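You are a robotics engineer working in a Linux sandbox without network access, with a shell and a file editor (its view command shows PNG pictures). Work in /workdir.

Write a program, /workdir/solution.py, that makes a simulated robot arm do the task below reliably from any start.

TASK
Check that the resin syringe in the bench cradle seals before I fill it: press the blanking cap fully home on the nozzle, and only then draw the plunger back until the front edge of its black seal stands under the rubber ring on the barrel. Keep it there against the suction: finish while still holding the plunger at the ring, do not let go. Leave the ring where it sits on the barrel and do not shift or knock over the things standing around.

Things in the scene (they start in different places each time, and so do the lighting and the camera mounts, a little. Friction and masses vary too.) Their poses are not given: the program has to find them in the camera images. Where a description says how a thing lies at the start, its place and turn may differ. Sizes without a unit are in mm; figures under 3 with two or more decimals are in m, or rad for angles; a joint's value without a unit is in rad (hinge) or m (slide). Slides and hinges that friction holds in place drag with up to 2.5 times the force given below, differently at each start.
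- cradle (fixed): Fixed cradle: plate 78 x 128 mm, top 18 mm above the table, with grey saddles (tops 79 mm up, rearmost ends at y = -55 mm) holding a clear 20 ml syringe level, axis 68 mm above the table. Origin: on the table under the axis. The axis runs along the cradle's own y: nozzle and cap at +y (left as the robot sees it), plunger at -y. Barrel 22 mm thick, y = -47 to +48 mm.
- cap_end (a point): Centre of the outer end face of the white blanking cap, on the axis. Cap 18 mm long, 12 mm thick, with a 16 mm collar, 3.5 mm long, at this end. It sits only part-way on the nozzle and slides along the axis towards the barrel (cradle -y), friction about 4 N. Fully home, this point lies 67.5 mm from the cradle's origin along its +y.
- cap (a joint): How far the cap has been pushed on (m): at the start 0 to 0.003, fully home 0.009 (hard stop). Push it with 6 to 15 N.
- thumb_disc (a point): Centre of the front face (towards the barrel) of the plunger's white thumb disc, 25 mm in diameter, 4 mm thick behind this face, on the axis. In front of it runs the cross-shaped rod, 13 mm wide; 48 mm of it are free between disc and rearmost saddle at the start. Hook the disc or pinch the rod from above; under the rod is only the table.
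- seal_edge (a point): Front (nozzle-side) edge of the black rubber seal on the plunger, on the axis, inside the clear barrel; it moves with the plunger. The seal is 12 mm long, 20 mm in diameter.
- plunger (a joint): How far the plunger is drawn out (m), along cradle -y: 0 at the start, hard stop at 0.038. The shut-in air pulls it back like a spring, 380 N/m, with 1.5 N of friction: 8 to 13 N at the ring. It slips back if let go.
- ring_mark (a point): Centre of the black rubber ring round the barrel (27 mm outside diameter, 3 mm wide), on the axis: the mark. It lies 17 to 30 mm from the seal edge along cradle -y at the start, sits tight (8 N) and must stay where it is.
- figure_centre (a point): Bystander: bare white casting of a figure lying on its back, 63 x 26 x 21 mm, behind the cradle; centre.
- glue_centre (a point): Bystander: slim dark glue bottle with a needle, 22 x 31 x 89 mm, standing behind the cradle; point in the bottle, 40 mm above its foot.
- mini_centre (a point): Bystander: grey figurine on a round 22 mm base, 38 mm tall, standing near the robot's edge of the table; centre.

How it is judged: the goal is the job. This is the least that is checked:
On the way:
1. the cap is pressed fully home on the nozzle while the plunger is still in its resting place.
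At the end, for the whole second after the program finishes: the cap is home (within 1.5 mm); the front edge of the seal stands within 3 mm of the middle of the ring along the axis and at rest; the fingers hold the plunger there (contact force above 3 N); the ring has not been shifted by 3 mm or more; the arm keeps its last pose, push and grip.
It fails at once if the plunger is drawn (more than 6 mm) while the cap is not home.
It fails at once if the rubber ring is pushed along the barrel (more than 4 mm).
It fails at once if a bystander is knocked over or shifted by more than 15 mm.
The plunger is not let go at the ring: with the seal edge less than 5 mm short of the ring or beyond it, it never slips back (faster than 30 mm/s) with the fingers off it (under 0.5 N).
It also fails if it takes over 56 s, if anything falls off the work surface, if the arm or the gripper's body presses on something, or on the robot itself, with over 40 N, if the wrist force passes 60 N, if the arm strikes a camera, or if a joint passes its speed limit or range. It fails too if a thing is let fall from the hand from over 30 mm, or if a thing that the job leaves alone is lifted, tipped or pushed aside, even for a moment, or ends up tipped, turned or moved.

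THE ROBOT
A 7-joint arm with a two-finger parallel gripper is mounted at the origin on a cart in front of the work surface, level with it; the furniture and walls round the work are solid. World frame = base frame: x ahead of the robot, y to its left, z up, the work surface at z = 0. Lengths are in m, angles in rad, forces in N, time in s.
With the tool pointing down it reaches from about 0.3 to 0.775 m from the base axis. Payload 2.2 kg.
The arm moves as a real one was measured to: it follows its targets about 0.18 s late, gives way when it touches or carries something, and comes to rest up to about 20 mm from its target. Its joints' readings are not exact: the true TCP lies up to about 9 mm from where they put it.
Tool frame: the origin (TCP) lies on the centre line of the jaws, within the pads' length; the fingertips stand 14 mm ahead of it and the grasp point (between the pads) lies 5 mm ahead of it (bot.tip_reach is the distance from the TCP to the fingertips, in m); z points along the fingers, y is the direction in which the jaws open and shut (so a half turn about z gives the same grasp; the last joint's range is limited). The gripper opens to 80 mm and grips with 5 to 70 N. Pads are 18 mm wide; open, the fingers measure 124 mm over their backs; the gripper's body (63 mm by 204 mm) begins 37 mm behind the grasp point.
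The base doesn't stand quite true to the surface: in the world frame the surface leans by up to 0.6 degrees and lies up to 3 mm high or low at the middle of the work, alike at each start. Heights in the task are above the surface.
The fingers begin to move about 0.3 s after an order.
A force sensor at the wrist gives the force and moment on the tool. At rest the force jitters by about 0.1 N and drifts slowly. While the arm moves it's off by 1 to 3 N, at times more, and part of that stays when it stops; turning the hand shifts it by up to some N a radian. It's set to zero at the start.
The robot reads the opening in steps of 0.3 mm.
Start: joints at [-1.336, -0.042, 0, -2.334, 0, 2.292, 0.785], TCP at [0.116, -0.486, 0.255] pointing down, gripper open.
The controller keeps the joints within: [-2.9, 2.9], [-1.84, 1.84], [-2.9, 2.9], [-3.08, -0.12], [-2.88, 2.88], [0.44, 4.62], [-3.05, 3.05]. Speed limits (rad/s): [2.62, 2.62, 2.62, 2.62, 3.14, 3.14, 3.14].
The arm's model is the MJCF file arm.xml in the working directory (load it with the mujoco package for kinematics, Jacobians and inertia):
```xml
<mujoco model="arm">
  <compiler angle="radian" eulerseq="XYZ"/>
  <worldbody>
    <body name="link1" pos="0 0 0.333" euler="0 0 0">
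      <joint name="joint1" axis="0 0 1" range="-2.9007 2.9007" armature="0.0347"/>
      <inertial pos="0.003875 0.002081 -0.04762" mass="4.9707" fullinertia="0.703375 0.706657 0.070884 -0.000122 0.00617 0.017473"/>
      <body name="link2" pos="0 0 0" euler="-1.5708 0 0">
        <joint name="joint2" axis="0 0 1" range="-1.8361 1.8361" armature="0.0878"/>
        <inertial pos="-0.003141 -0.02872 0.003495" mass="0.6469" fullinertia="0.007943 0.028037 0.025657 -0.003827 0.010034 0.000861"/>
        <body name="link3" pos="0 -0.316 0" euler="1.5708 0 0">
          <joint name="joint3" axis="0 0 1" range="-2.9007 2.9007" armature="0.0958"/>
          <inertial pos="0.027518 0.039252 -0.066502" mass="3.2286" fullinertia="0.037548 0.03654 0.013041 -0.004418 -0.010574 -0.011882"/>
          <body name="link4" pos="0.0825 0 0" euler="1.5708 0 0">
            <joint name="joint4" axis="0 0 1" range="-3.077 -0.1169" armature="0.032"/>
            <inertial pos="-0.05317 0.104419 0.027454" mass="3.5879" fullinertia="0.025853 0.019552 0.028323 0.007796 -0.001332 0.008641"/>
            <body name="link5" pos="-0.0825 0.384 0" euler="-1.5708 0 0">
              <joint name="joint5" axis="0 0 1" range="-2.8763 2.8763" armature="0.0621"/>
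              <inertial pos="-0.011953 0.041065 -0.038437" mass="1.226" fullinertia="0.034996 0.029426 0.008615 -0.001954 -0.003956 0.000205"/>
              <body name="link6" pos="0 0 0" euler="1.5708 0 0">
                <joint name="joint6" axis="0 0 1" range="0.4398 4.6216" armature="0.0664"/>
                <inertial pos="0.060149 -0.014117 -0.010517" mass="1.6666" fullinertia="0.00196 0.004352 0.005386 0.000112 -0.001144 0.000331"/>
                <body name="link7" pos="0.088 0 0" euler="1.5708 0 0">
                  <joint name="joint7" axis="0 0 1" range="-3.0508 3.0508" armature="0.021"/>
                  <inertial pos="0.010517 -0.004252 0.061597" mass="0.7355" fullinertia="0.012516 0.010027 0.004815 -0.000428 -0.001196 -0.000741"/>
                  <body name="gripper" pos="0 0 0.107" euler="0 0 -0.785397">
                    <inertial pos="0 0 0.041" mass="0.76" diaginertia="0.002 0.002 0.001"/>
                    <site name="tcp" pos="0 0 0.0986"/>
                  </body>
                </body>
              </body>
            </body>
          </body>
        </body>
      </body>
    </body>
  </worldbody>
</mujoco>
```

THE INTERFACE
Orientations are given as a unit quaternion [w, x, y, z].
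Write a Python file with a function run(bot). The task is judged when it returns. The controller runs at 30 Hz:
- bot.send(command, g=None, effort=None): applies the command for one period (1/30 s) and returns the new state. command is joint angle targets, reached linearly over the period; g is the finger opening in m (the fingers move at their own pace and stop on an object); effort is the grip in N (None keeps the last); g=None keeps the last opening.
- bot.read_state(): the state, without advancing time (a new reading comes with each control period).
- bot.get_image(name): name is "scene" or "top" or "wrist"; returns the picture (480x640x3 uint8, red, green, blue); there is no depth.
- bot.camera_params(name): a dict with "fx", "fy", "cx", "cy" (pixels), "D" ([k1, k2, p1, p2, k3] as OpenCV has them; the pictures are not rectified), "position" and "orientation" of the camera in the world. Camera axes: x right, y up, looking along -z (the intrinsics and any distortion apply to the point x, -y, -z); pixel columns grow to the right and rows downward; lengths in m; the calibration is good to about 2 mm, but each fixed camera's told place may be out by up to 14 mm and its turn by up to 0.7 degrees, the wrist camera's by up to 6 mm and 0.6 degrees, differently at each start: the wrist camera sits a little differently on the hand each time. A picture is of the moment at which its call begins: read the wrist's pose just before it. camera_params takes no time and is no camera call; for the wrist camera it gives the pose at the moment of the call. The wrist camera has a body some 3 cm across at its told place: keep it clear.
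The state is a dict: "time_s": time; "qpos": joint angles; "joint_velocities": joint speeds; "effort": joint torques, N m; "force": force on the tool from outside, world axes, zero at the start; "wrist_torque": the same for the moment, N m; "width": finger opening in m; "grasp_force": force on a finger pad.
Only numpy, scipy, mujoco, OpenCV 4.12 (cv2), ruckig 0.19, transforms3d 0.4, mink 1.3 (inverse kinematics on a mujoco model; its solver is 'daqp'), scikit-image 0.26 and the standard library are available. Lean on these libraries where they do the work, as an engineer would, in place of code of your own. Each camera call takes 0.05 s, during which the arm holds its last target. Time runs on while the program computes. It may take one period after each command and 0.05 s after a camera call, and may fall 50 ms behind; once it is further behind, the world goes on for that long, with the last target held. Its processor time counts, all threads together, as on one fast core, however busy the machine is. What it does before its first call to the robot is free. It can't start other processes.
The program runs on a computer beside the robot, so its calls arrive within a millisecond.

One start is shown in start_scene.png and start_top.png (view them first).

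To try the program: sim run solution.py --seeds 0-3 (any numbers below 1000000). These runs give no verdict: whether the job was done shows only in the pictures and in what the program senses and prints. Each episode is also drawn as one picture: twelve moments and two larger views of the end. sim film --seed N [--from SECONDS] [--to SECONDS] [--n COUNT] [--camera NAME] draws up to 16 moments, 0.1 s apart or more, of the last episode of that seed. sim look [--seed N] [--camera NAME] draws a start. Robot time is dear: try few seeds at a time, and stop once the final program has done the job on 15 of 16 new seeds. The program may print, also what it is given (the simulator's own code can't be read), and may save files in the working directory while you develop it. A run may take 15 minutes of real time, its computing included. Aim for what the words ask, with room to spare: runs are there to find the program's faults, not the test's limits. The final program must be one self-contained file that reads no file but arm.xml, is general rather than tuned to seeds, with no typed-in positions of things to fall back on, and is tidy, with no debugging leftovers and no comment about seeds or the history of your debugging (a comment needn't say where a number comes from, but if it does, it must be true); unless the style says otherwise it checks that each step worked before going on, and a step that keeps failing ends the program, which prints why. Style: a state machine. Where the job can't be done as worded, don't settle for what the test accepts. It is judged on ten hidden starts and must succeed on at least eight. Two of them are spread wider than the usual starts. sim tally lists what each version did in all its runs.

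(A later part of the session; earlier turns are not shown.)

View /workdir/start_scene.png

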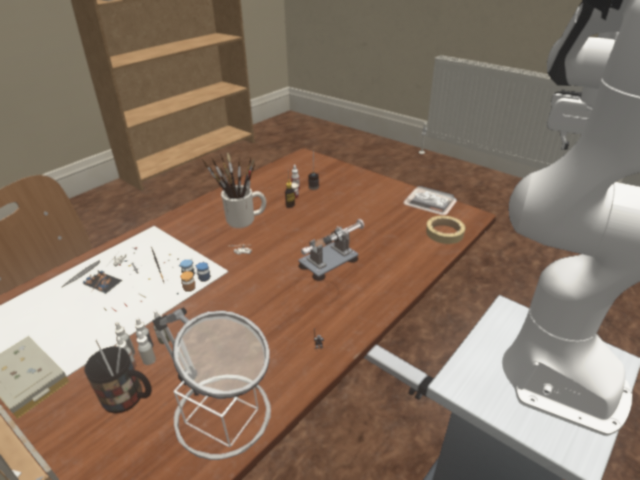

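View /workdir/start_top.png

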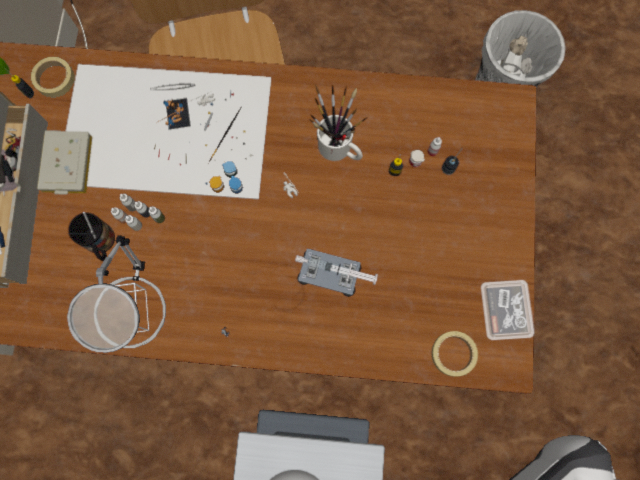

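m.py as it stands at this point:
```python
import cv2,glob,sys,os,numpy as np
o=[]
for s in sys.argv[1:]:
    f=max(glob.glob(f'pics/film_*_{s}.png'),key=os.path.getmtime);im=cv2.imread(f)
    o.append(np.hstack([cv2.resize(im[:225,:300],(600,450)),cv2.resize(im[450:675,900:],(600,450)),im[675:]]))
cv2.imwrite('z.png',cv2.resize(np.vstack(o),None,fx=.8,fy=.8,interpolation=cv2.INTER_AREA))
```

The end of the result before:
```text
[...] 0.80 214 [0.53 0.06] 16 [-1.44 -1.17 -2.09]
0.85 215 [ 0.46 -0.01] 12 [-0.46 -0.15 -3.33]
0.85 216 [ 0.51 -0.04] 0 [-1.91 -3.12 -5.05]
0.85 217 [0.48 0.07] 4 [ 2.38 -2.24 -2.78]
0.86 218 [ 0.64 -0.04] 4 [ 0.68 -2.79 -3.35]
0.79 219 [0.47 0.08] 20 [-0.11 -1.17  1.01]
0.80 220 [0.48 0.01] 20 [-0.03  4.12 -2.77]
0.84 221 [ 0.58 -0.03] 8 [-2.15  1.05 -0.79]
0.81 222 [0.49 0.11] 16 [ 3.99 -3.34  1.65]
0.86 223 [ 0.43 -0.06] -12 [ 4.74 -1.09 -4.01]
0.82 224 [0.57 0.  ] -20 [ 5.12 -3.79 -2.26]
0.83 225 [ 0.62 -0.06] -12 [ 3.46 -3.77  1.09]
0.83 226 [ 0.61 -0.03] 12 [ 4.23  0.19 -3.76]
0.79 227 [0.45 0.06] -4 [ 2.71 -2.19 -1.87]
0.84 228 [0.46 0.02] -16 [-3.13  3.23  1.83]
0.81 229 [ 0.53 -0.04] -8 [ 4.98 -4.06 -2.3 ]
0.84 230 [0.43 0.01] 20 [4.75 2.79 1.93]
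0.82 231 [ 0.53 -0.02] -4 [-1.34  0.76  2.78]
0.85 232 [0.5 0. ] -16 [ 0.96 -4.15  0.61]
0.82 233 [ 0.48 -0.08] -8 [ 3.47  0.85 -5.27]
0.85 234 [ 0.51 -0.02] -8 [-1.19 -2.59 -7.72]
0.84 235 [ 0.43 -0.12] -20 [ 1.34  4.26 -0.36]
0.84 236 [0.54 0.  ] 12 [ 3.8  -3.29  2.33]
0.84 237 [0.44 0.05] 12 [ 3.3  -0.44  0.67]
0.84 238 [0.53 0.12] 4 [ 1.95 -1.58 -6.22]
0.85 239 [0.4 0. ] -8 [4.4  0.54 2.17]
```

```bash
cd /workdir; sim run solution.py --seeds 104-109 | grep -v drawn; python m.py 104 105 106 107 108 109
```

View /workdir/z.png

```text
seed 104: ran (30.83 s, 0.08 s of it while the program computed)
  peaks (forces smoothed over 0.04 s; joint_speed as a share of its limit): {'wrist_N': 12.78, 'joint_speed': 0.43}
  printed:
    [ 0.1 s] wrist camera corrected by [4.1 1.6 0.5] mm
    [ 3.4 s] cradle at [0.53  0.087] m, turned -16.7 deg; cap 8.1 mm from home
    [12.9 s] cap stopped under 12.3 N
    [17.0 s] cap -0.2 mm from home
    [22.4 s] seal edge 26.5 mm from the ring, pull 1.2 N
    [26.1 s] seal edge 2.1 mm from the ring, pull 10.6 N
    [27.4 s] seal edge 0.3 mm from the ring, pull 11.3 N
    [29.5 s] holding the seal edge 0.3 mm from the ring against 11.3 N: the syringe seals
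seed 105: ran (29.65 s, 0.07 s of it while the program computed)
  peaks (forces smoothed over 0.04 s; joint_speed as a share of its limit): {'wrist_N': 13.0, 'joint_speed': 0.43}
  printed:
    [ 0.1 s] wrist camera corrected by [-0.1 -5.3 -0.6] mm
    [ 3.5 s] cradle at [0.589 0.152] m, turned -0.9 deg; cap 7.9 mm from home
    [13.1 s] cap stopped under 12.3 N
    [16.9 s] cap 0.1 mm from home
    [22.4 s] seal edge 19.5 mm from the ring, pull 0.9 N
    [25.4 s] seal edge 2.2 mm from the ring, pull 8.1 N
    [26.2 s] seal edge 0.2 mm from the ring, pull 8.5 N
    [28.3 s] holding the seal edge 0.2 mm from the ring against 8.5 N: the syringe seals
seed 106: ran (31.5 s, 0.08 s of it while the program computed)
  peaks (forces smoothed over 0.04 s; joint_speed as a share of its limit): {'wrist_N': 12.09, 'joint_speed': 0.31}
  printed:
    [ 0.1 s] wrist camera corrected by [ 0.3 -0.9  1.1] mm
    [ 3.4 s] cradle at [ 0.543 -0.068] m, turned -3.2 deg; cap 6.8 mm from home
    [12.8 s] cap stopped under 12.0 N
    [16.5 s] cap 0.0 mm from home
    [22.4 s] seal edge 18.6 mm from the ring, pull -0.4 N
    [25.9 s] seal edge 2.3 mm from the ring, pull 7.8 N
    [28.1 s] seal edge 0.3 mm from the ring, pull 8.5 N
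    [30.1 s] holding the seal edge 0.3 mm from the ring against 8.6 N: the syringe seals
seed 107: ran (30.12 s, 0.08 s of it while the program computed)
  peaks (forces smoothed over 0.04 s; joint_speed as a share of its limit): {'wrist_N': 12.54, 'joint_speed': 0.38}
  printed:
    [ 0.1 s] wrist camera corrected by [ 1.3 -1.6 -3.6] mm
    [ 3.5 s] cradle at [0.667 0.016] m, turned 8.1 deg; cap 8.1 mm from home
    [12.3 s] cap stopped under 12.6 N
    [16.2 s] cap 0.1 mm from home
    [21.6 s] seal edge 18.1 mm from the ring, pull -0.6 N
    [25.1 s] seal edge 1.6 mm from the ring, pull 7.7 N
    [25.9 s] seal edge 0.5 mm from the ring, pull 8.1 N
    [26.7 s] seal edge 0.2 mm from the ring, pull 8.3 N
    [28.8 s] holding the seal edge 0.2 mm from the ring against 8.3 N: the syringe seals
seed 108: ran (29.13 s)
  peaks (forces smoothed over 0.04 s; joint_speed as a share of its limit): {'wrist_N': 12.39, 'joint_speed': 0.32}
  printed:
    [ 0.1 s] wrist camera corrected by [ 5.3  0.6 -3.9] mm
    [ 3.3 s] cradle at [ 0.612 -0.067] m, turned -7.9 deg; cap 8.7 mm from home
    [11.5 s] cap stopped under 12.1 N
    [15.2 s] cap -0.1 mm from home
    [20.7 s] seal edge 17.9 mm from the ring, pull -1.8 N
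    [24.1 s] seal edge 1.5 mm from the ring, pull 7.5 N
    [24.9 s] seal edge 0.8 mm from the ring, pull 7.7 N
    [25.7 s] seal edge 0.3 mm from the ring, pull 8.3 N
    [27.8 s] holding the seal edge 0.3 mm from the ring against 8.3 N: the syringe seals
seed 109: ran (29.47 s, 0.05 s of it while the program computed)
  peaks (forces smoothed over 0.04 s; joint_speed as a share of its limit): {'wrist_N': 12.37, 'joint_speed': 0.4}
  printed:
    [ 0.1 s] wrist camera corrected by [-0.7 -5.4 -0.4] mm
    [ 3.6 s] cradle at [0.461 0.096] m, turned -8.8 deg; cap 7.4 mm from home
    [12.3 s] cap stopped under 12.3 N
    [16.4 s] cap 0.1 mm from home
    [21.8 s] seal edge 19.4 mm from the ring, pull -0.3 N
    [25.2 s] seal edge 2.3 mm from the ring, pull 7.9 N
    [26.0 s] seal edge 0.2 mm from the ring, pull 8.6 N
    [28.1 s] holding the seal edge 0.2 mm from the ring against 8.6 N: the syringe seals
6 run
```

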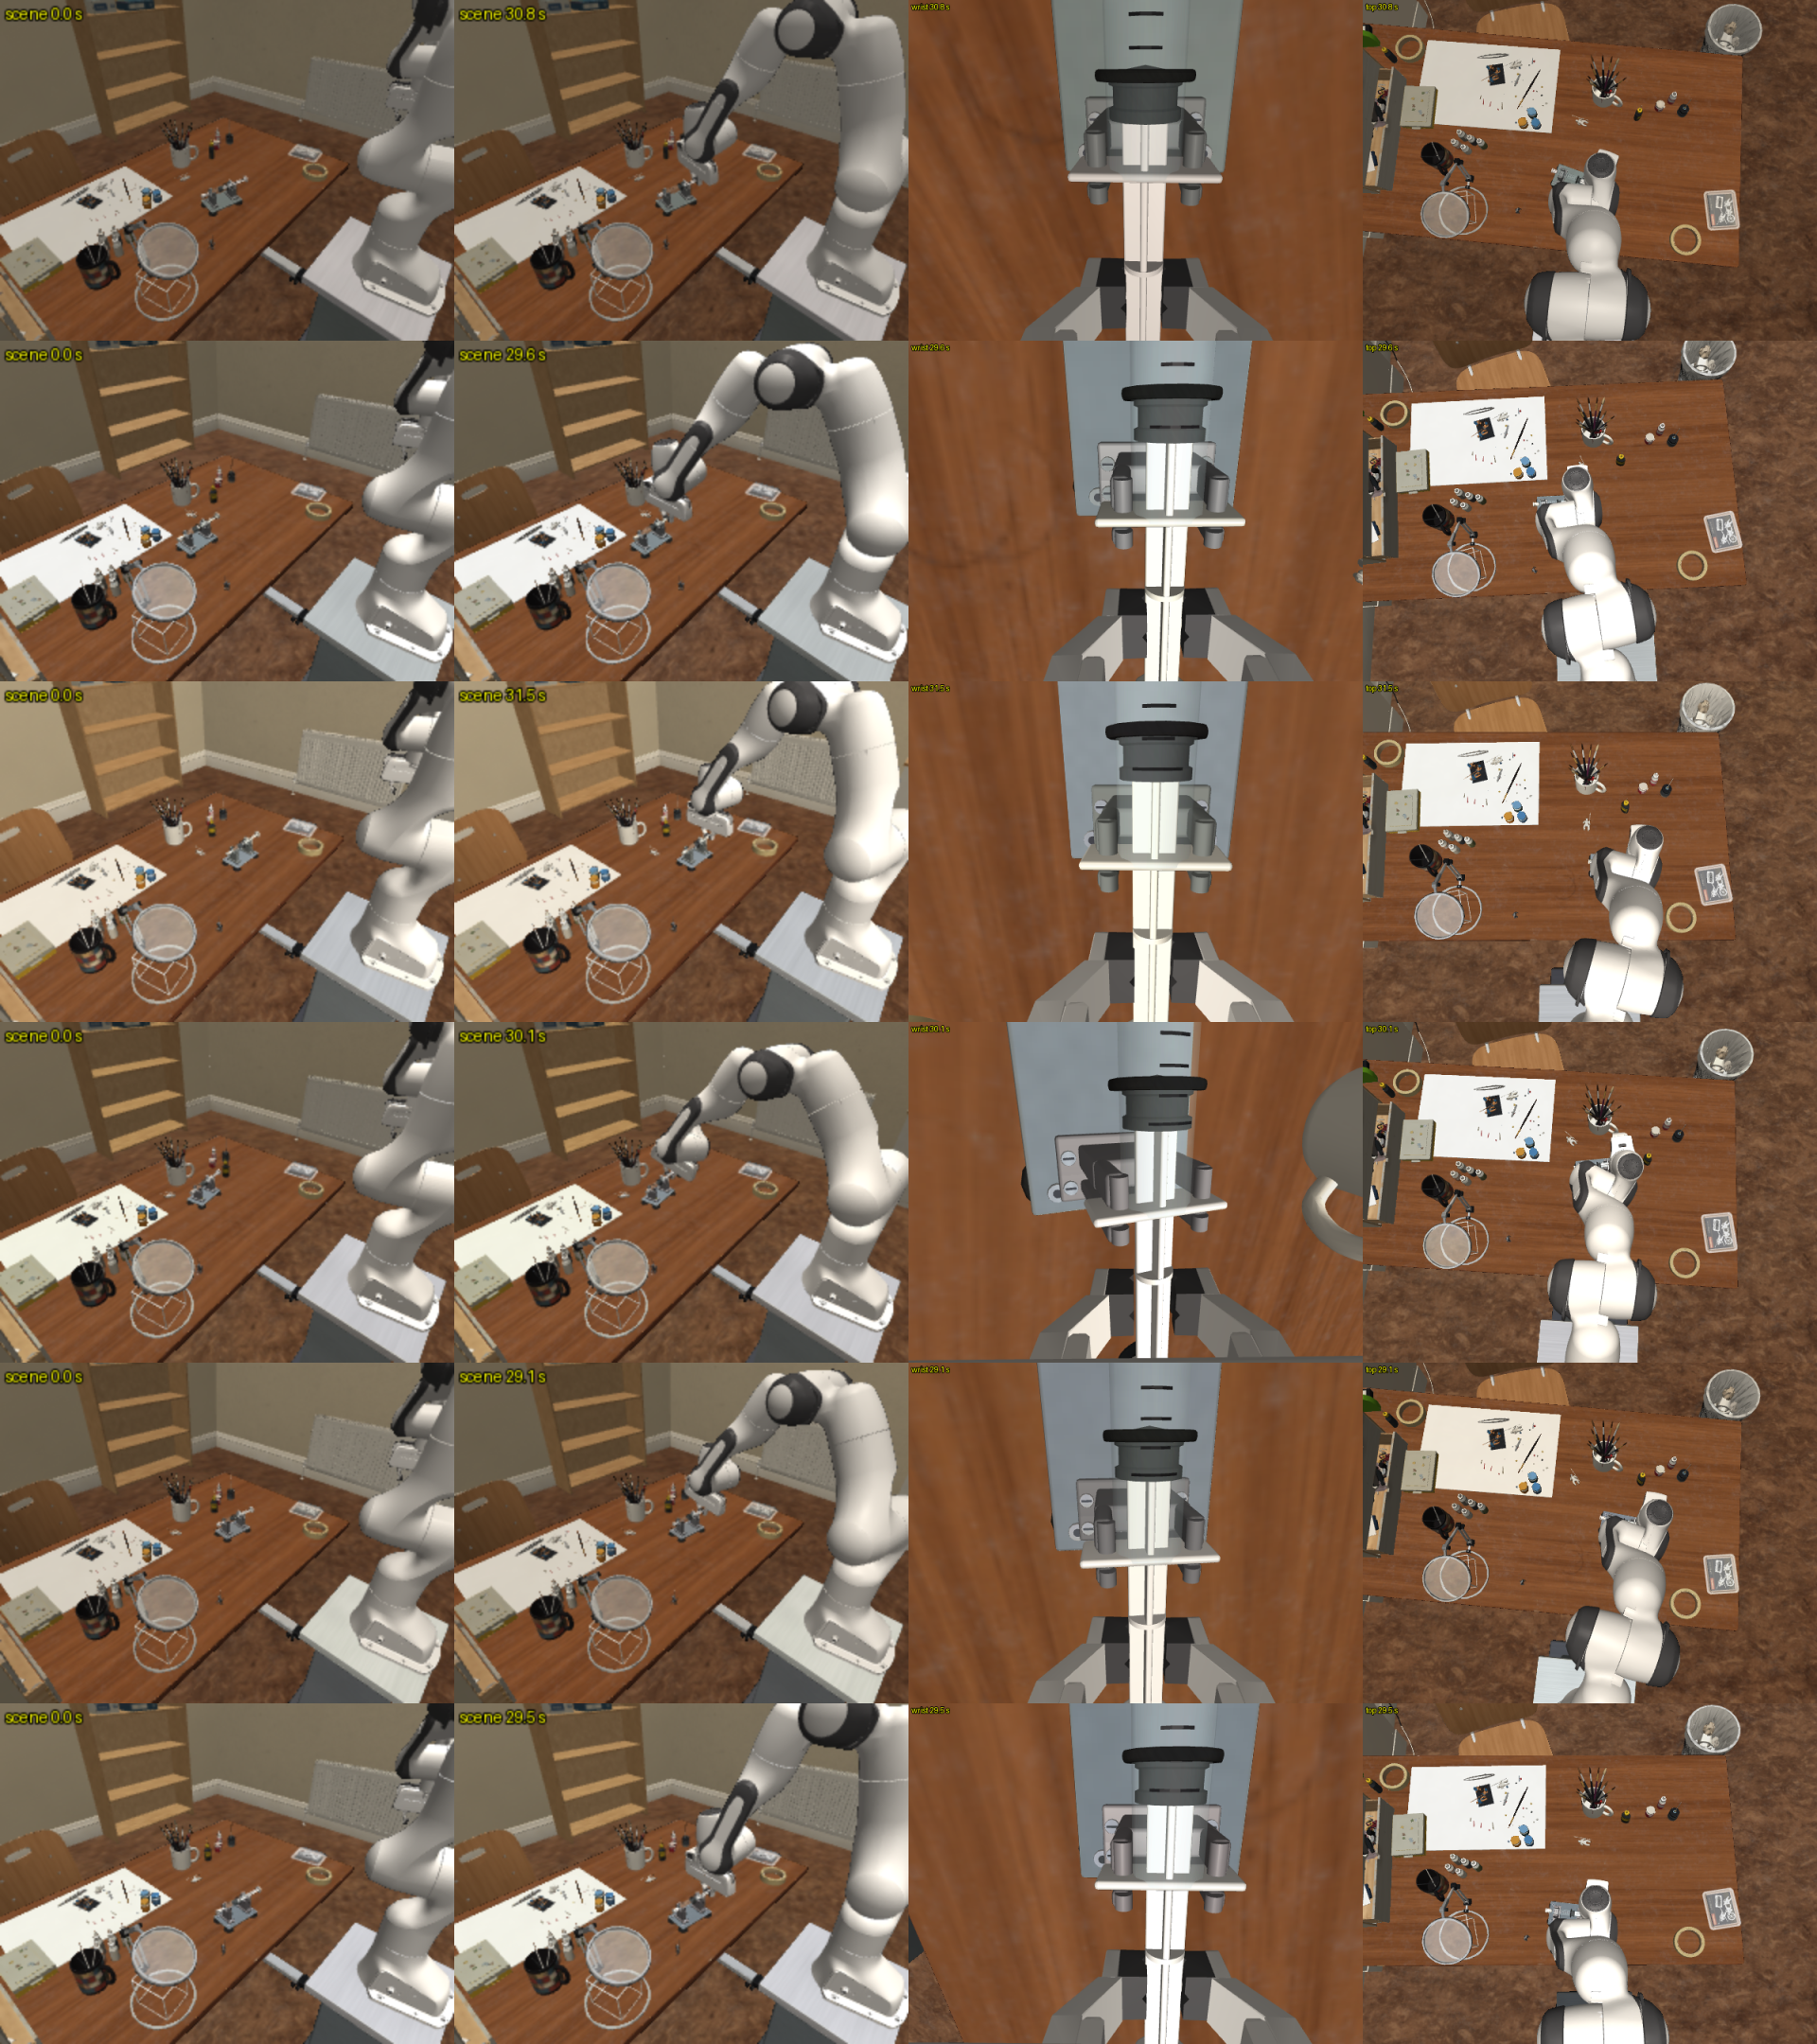

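```bash
cd /workdir; sim run solution.py --seeds 200,208,210,230,235,239 | grep -v drawn; python m.py 200 208 210 230 235 239; sim film --seed 210 --from 3 --to 16 --n 6 --camera top
```

View /workdir/z.png

```text
seed 200: ran (30.52 s)
  peaks (forces smoothed over 0.04 s; joint_speed as a share of its limit): {'wrist_N': 12.71, 'joint_speed': 0.42}
  printed:
    [ 0.1 s] wrist camera corrected by [-0.3  1.5 -3.3] mm
    [ 3.6 s] cradle at [0.51 0.12] m, turned -14.1 deg; cap 7.9 mm from home
    [12.8 s] cap stopped under 12.1 N
    [16.9 s] cap 0.1 mm from home
    [22.4 s] seal edge 23.9 mm from the ring, pull 1.3 N
    [26.2 s] seal edge 2.1 mm from the ring, pull 9.8 N
    [27.1 s] seal edge 0.4 mm from the ring, pull 10.4 N
    [29.2 s] holding the seal edge 0.4 mm from the ring against 10.3 N: the syringe seals
seed 208: ran (30.45 s)
  peaks (forces smoothed over 0.04 s; joint_speed as a share of its limit): {'wrist_N': 12.0, 'joint_speed': 0.42}
  printed:
    [ 0.1 s] wrist camera corrected by [-1.1 -2.7  2.1] mm
    [ 3.4 s] cradle at [0.706 0.07 ] m, turned -0.0 deg; cap 6.7 mm from home
    [12.1 s] cap stopped under 12.0 N
    [15.7 s] cap 0.1 mm from home
    [21.0 s] seal edge 27.7 mm from the ring, pull -0.2 N
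    [25.6 s] seal edge 2.1 mm from the ring, pull 10.7 N
    [27.0 s] seal edge 0.1 mm from the ring, pull 11.6 N
    [29.1 s] holding the seal edge 0.1 mm from the ring against 11.6 N: the syringe seals
seed 210: ran (29.12 s, 0.14 s of it while the program computed)
  peaks (forces smoothed over 0.04 s; joint_speed as a share of its limit): {'wrist_N': 12.17, 'joint_speed': 0.39}
  printed:
    [ 0.1 s] wrist camera corrected by [ 5.2 -3.4 -1.5] mm
    [ 3.6 s] cradle at [0.494 0.121] m, turned 3.3 deg; cap 9.1 mm from home
    [12.9 s] cap stopped under 12.0 N
    [16.6 s] cap 0.1 mm from home
    [20.7 s] seal edge 24.2 mm from the ring, pull 0.5 N
    [24.9 s] seal edge 2.0 mm from the ring, pull 10.0 N
    [25.7 s] seal edge 0.2 mm from the ring, pull 10.5 N
    [27.8 s] holding the seal edge 0.2 mm from the ring against 10.5 N: the syringe seals
seed 230: ran (30.53 s, 0.08 s of it while the program computed)
  peaks (forces smoothed over 0.04 s; joint_speed as a share of its limit): {'wrist_N': 12.91, 'joint_speed': 0.32}
  printed:
    [ 0.1 s] wrist camera corrected by [4.8 2.8 1.9] mm
    [ 3.7 s] cradle at [ 0.464 -0.006] m, turned 18.1 deg; cap 8.0 mm from home
    [12.2 s] cap stopped under 12.6 N
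    [15.8 s] cap 0.1 mm from home
    [21.6 s] seal edge 28.4 mm from the ring, pull -1.0 N
    [25.7 s] seal edge 2.6 mm from the ring, pull 11.5 N
    [27.1 s] seal edge 0.3 mm from the ring, pull 12.4 N
    [29.2 s] holding the seal edge 0.3 mm from the ring against 12.4 N: the syringe seals
seed 235: ran (30.42 s)
  peaks (forces smoothed over 0.04 s; joint_speed as a share of its limit): {'wrist_N': 12.83, 'joint_speed': 0.31}
  printed:
    [ 0.1 s] wrist camera corrected by [ 1.4  4.3 -0.4] mm
    [ 3.2 s] cradle at [ 0.486 -0.155] m, turned -18.2 deg; cap 6.0 mm from home
    [12.3 s] cap stopped under 12.4 N
    [15.8 s] cap -0.2 mm from home
    [21.6 s] seal edge 21.5 mm from the ring, pull 0.4 N
    [25.6 s] seal edge 2.3 mm from the ring, pull 9.0 N
    [27.0 s] seal edge 0.2 mm from the ring, pull 9.8 N
    [29.1 s] holding the seal edge 0.2 mm from the ring against 9.9 N: the syringe seals
seed 239: ran (29.68 s)
  peaks (forces smoothed over 0.04 s; joint_speed as a share of its limit): {'wrist_N': 12.32, 'joint_speed': 0.31}
  printed:
    [ 0.1 s] wrist camera corrected by [4.4 0.5 2.1] mm
    [ 3.3 s] cradle at [ 0.444 -0.024] m, turned -4.9 deg; cap 6.9 mm from home
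    [12.2 s] cap stopped under 12.3 N
    [15.8 s] cap 0.1 mm from home
    [21.5 s] seal edge 20.2 mm from the ring, pull -2.2 N
    [25.4 s] seal edge 2.1 mm from the ring, pull 8.4 N
    [26.2 s] seal edge 0.3 mm from the ring, pull 8.7 N
    [28.3 s] holding the seal edge 0.3 mm from the ring against 8.8 N: the syringe seals
6 run
picture: /workdir/pics/part_4_210.png
```

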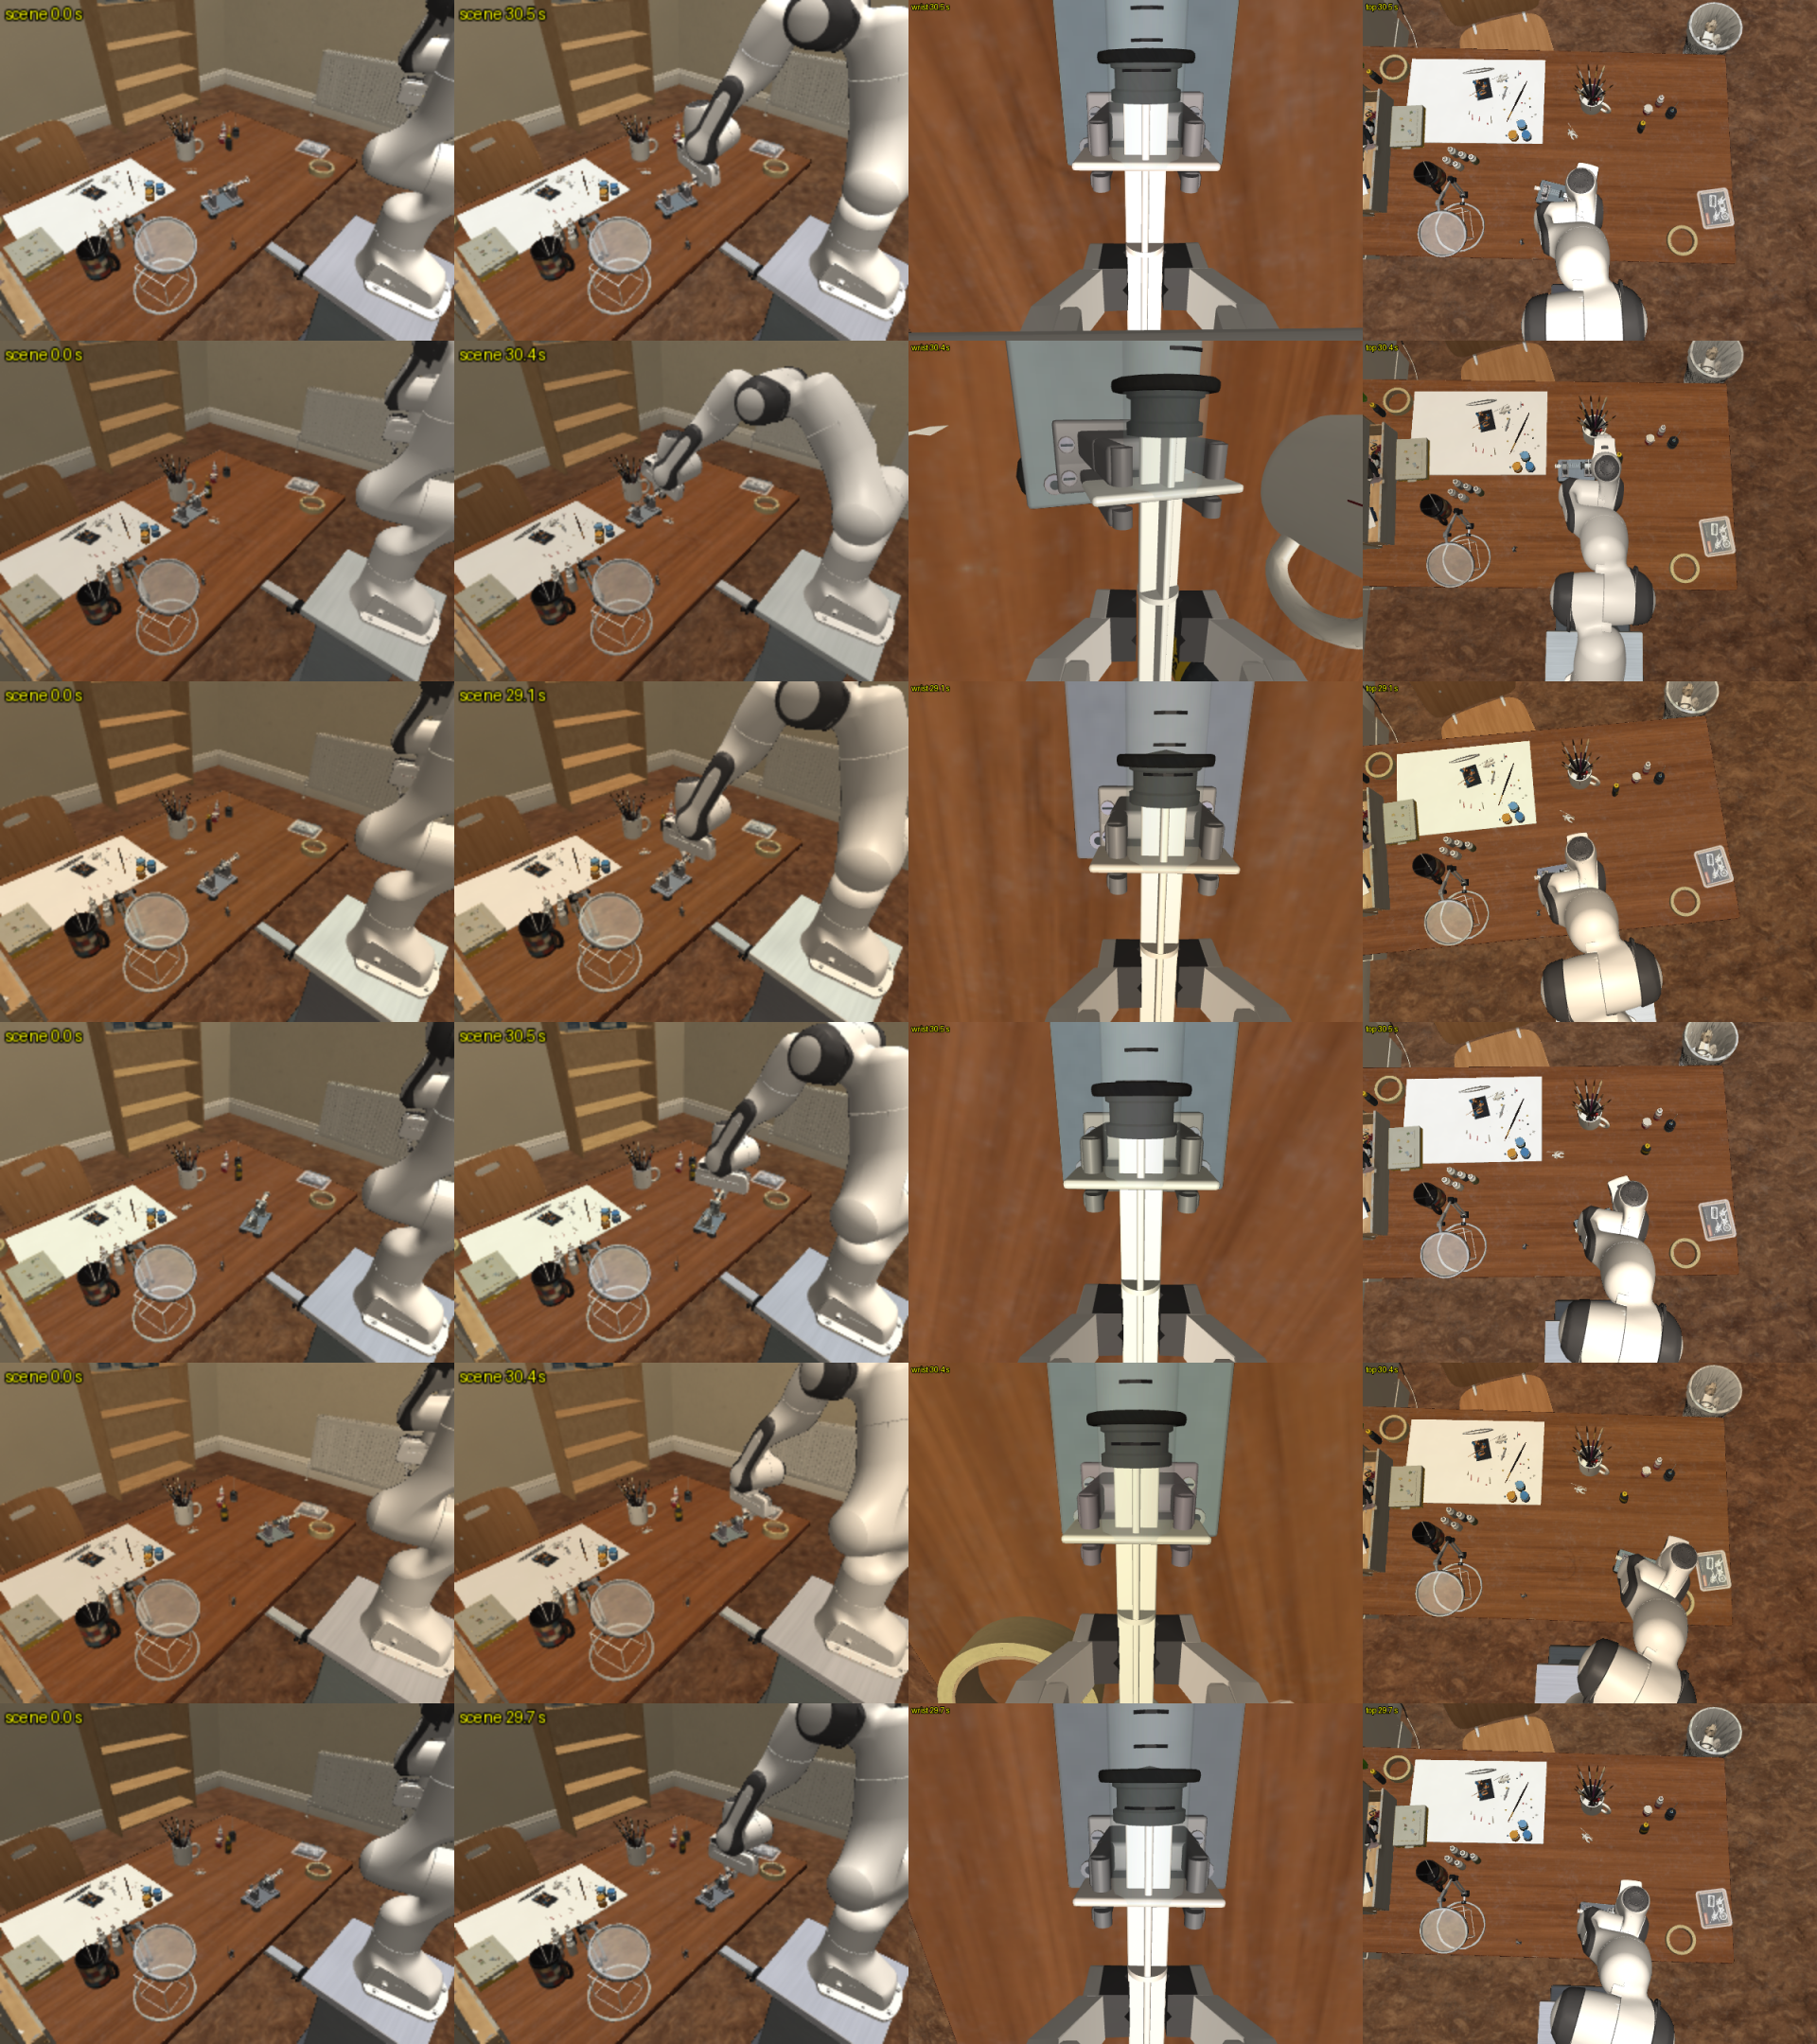

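```bash
cd /workdir; f=$(sim film --seed 208 --from 15 --to 30 --n 12 --camera wrist | awk '{print $2}'); cp $f z2.png; python -c "
import cv2,glob,numpy as np
a=cv2.imread('d/Ltop_208.png');b=cv2.imread(glob.glob('pics/film_*_208.png')[0])[675:,600:];b=cv2.resize(b,(640,480))
cv2.imwrite('z.png',np.hstack([cv2.resize(i[70:230,250:430],None,fx=5,fy=5,interpolation=2) for i in (a,b)]))"; sim tally
```

View /workdir/z.png

View /workdir/z2.png

View /workdir/pics/part_4_210.png

```text
version 1, p0.py: 1 runs, on seeds 0; peak wrist force 0 N, highest fall 0 mm, largest shift of a thing to be left alone 0 mm
version 2, p1.py: 1 runs, on seeds 1; peak wrist force 0 N, highest fall 0 mm, largest shift of a thing to be left alone 0 mm
version 3, r.py: 1 runs, on seeds 1; peak wrist force 1 N, highest fall 0 mm, largest shift of a thing to be left alone 0 mm
version 4, r.py: 1 runs, on seeds 1; peak wrist force 17 N, highest fall 0 mm, largest shift of a thing to be left alone 0 mm
version 5, r.py: 2 runs, on seeds 10,14; peak wrist force 13 N, highest fall 0 mm, largest shift of a thing to be left alone 0 mm
version 6, r.py: 2 runs, on seeds 10-11; peak wrist force 15 N, highest fall 0 mm, largest shift of a thing to be left alone 0 mm
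version 7, solution.py as it stands: 16 runs, on seeds 100-109,200,208,210,230,235,239; peak wrist force 13 N, highest fall 0 mm, largest shift of a thing to be left alone 0 mm
```

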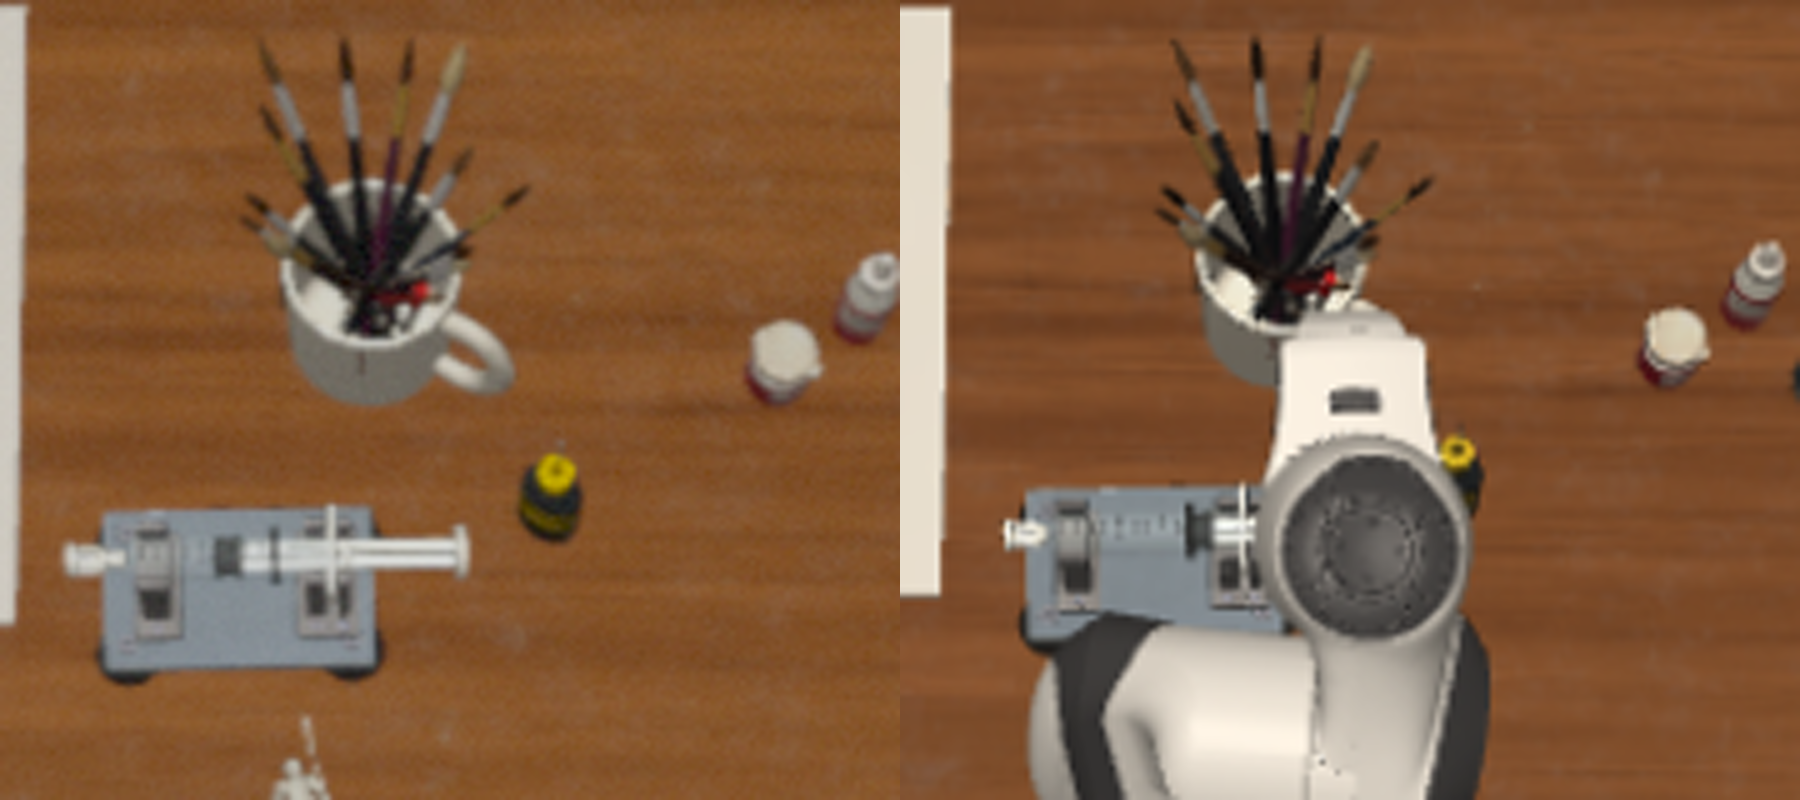

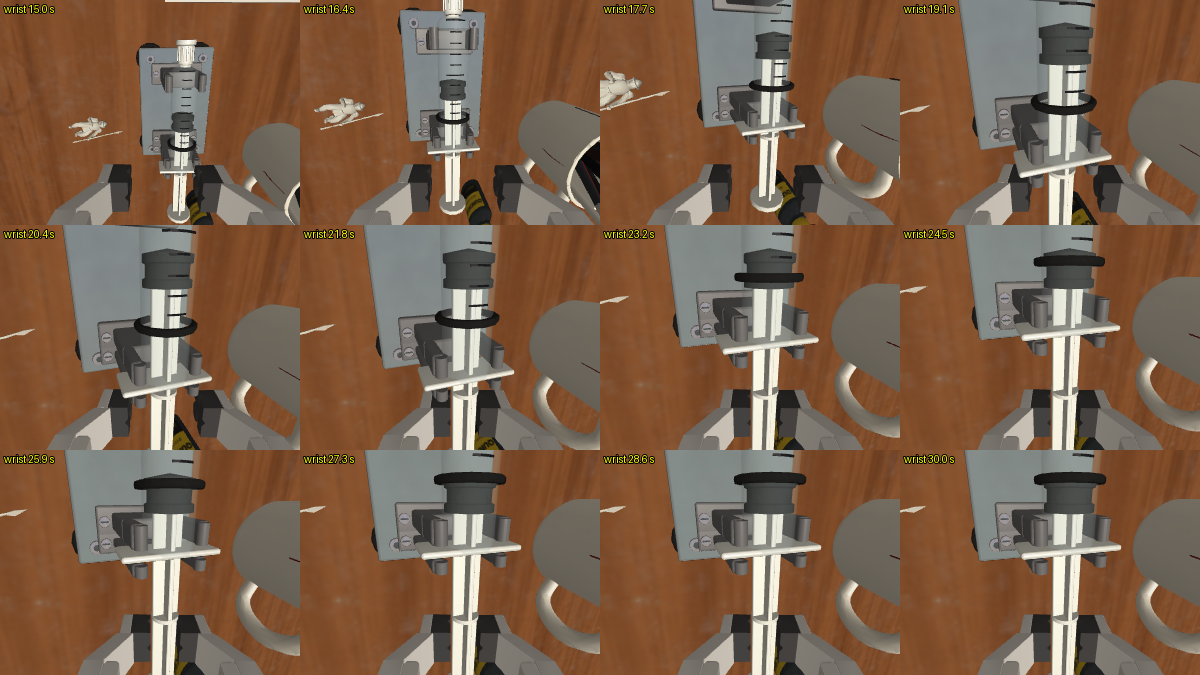

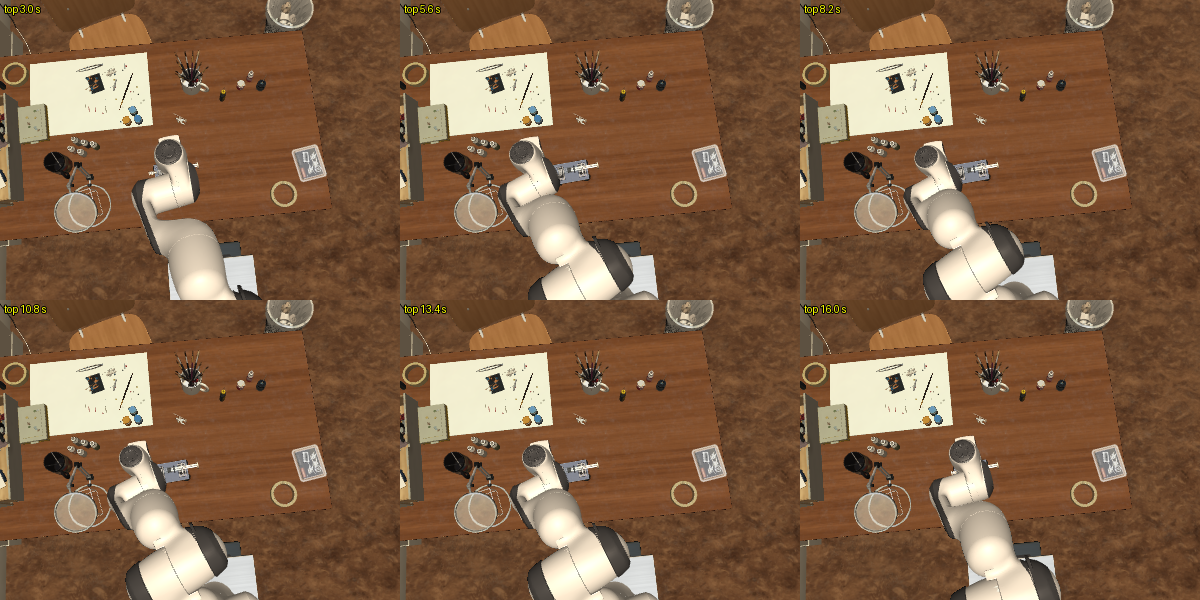

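```bash
cd /workdir; rm -rf d a.py b.py c.py m.py v.py r.py p0.py p1.py lib0.py wrap.py z.png z2.png __pycache__; ls; sed -n 1,68p solution.py; grep -n -i "seed\|debug\|pickle\|open(" solution.py; wc -l solution.py; sim tally | tail -1
```

```text
arm.xml
pics
solution.py
start_scene.png
start_top.png
"""Seal check of a syringe: press the cap home, then draw the plunger to the ring and hold it.

The top camera finds the cradle roughly; everything fine is measured with the wrist camera.
The syringe frame has its origin on the axis above the cradle's origin, y towards the cap, z up.
The hand keeps its jaws across the axis and its camera on the cap's side. It looks from straight
above. At a far cradle it works leaning towards the robot, which lifts the far end of the wide
gripper body clear of the tall things at the back of the bench.
"""
from collections import Counter, deque
from copy import copy
from enum import Enum, auto

import cv2
import mink
import mujoco
import numpy as np
import ruckig
from scipy.ndimage import (gaussian_filter1d, grey_closing, maximum_filter1d,
                           uniform_filter1d)
from scipy.optimize import least_squares
from scipy.spatial.transform import Rotation

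DT = 1 / 30
TIME_LIMIT = 53.0
MAX_TRIES = 3

# Cradle and syringe (m)
PLATE_HALF_X, PLATE_HALF_Y = 0.039, 0.064
PLATE_CENTRE_Y = -0.003
PLATE_TOP, AXIS_HEIGHT = 0.018, 0.068
CAP_HOME, CAP_RADIUS = 0.0675, 0.008
RING_RADIUS, RING_WIDTH = 0.0135, 0.003
SEAL_RADIUS, SEAL_LENGTH = 0.010, 0.012
ROD_WIDTH = 0.013

# Hand (m)
PAD_HALF_WIDTH = 0.009
TIP_HALF_WIDTH = 0.007  # at the very tip, as the wrist camera sees it
ROD_OPENING = 0.036

# Places of the TCP for looking, in the syringe frame (m)
FAR_VIEW = (-0.025, -0.010, 0.140)
NEAR_VIEW = (-0.018, -0.012, 0.078)

# Places of the TCP for working (m), in the syringe frame rolled about its axis with the hand
TRAVEL_Z = 0.058
WORK_Z = 0.004
GRIP_Y = -0.070
CAP_STANDOFF = 0.012

# The hand's roll grows with the cradle's distance (m). Near the robot it would bring the wrist
# into its singularity.
ROLL_DISTANCES, ROLL_ANGLES = (0.58, 0.66), np.radians((0, -20))

# Forces (N)
PRESS_FORCE = 13.0
GRIP_FORCE = 40.0
BUMP_FORCE = 8.0
MAX_PULL = 25.0
MIN_SUCTION = 3.0

# Tolerances (m)
CAP_TOLERANCE = 0.0008
DRAW_TOLERANCE = 0.0005
HOLD_TOLERANCE = 0.0012


class StepFailed(Exception):
668 solution.py
version 7, solution.py as it stands: 16 runs, on seeds 100-109,200,208,210,230,235,239; peak wrist force 13 N, highest fall 0 mm, largest shift of a thing to be left alone 0 mm
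```

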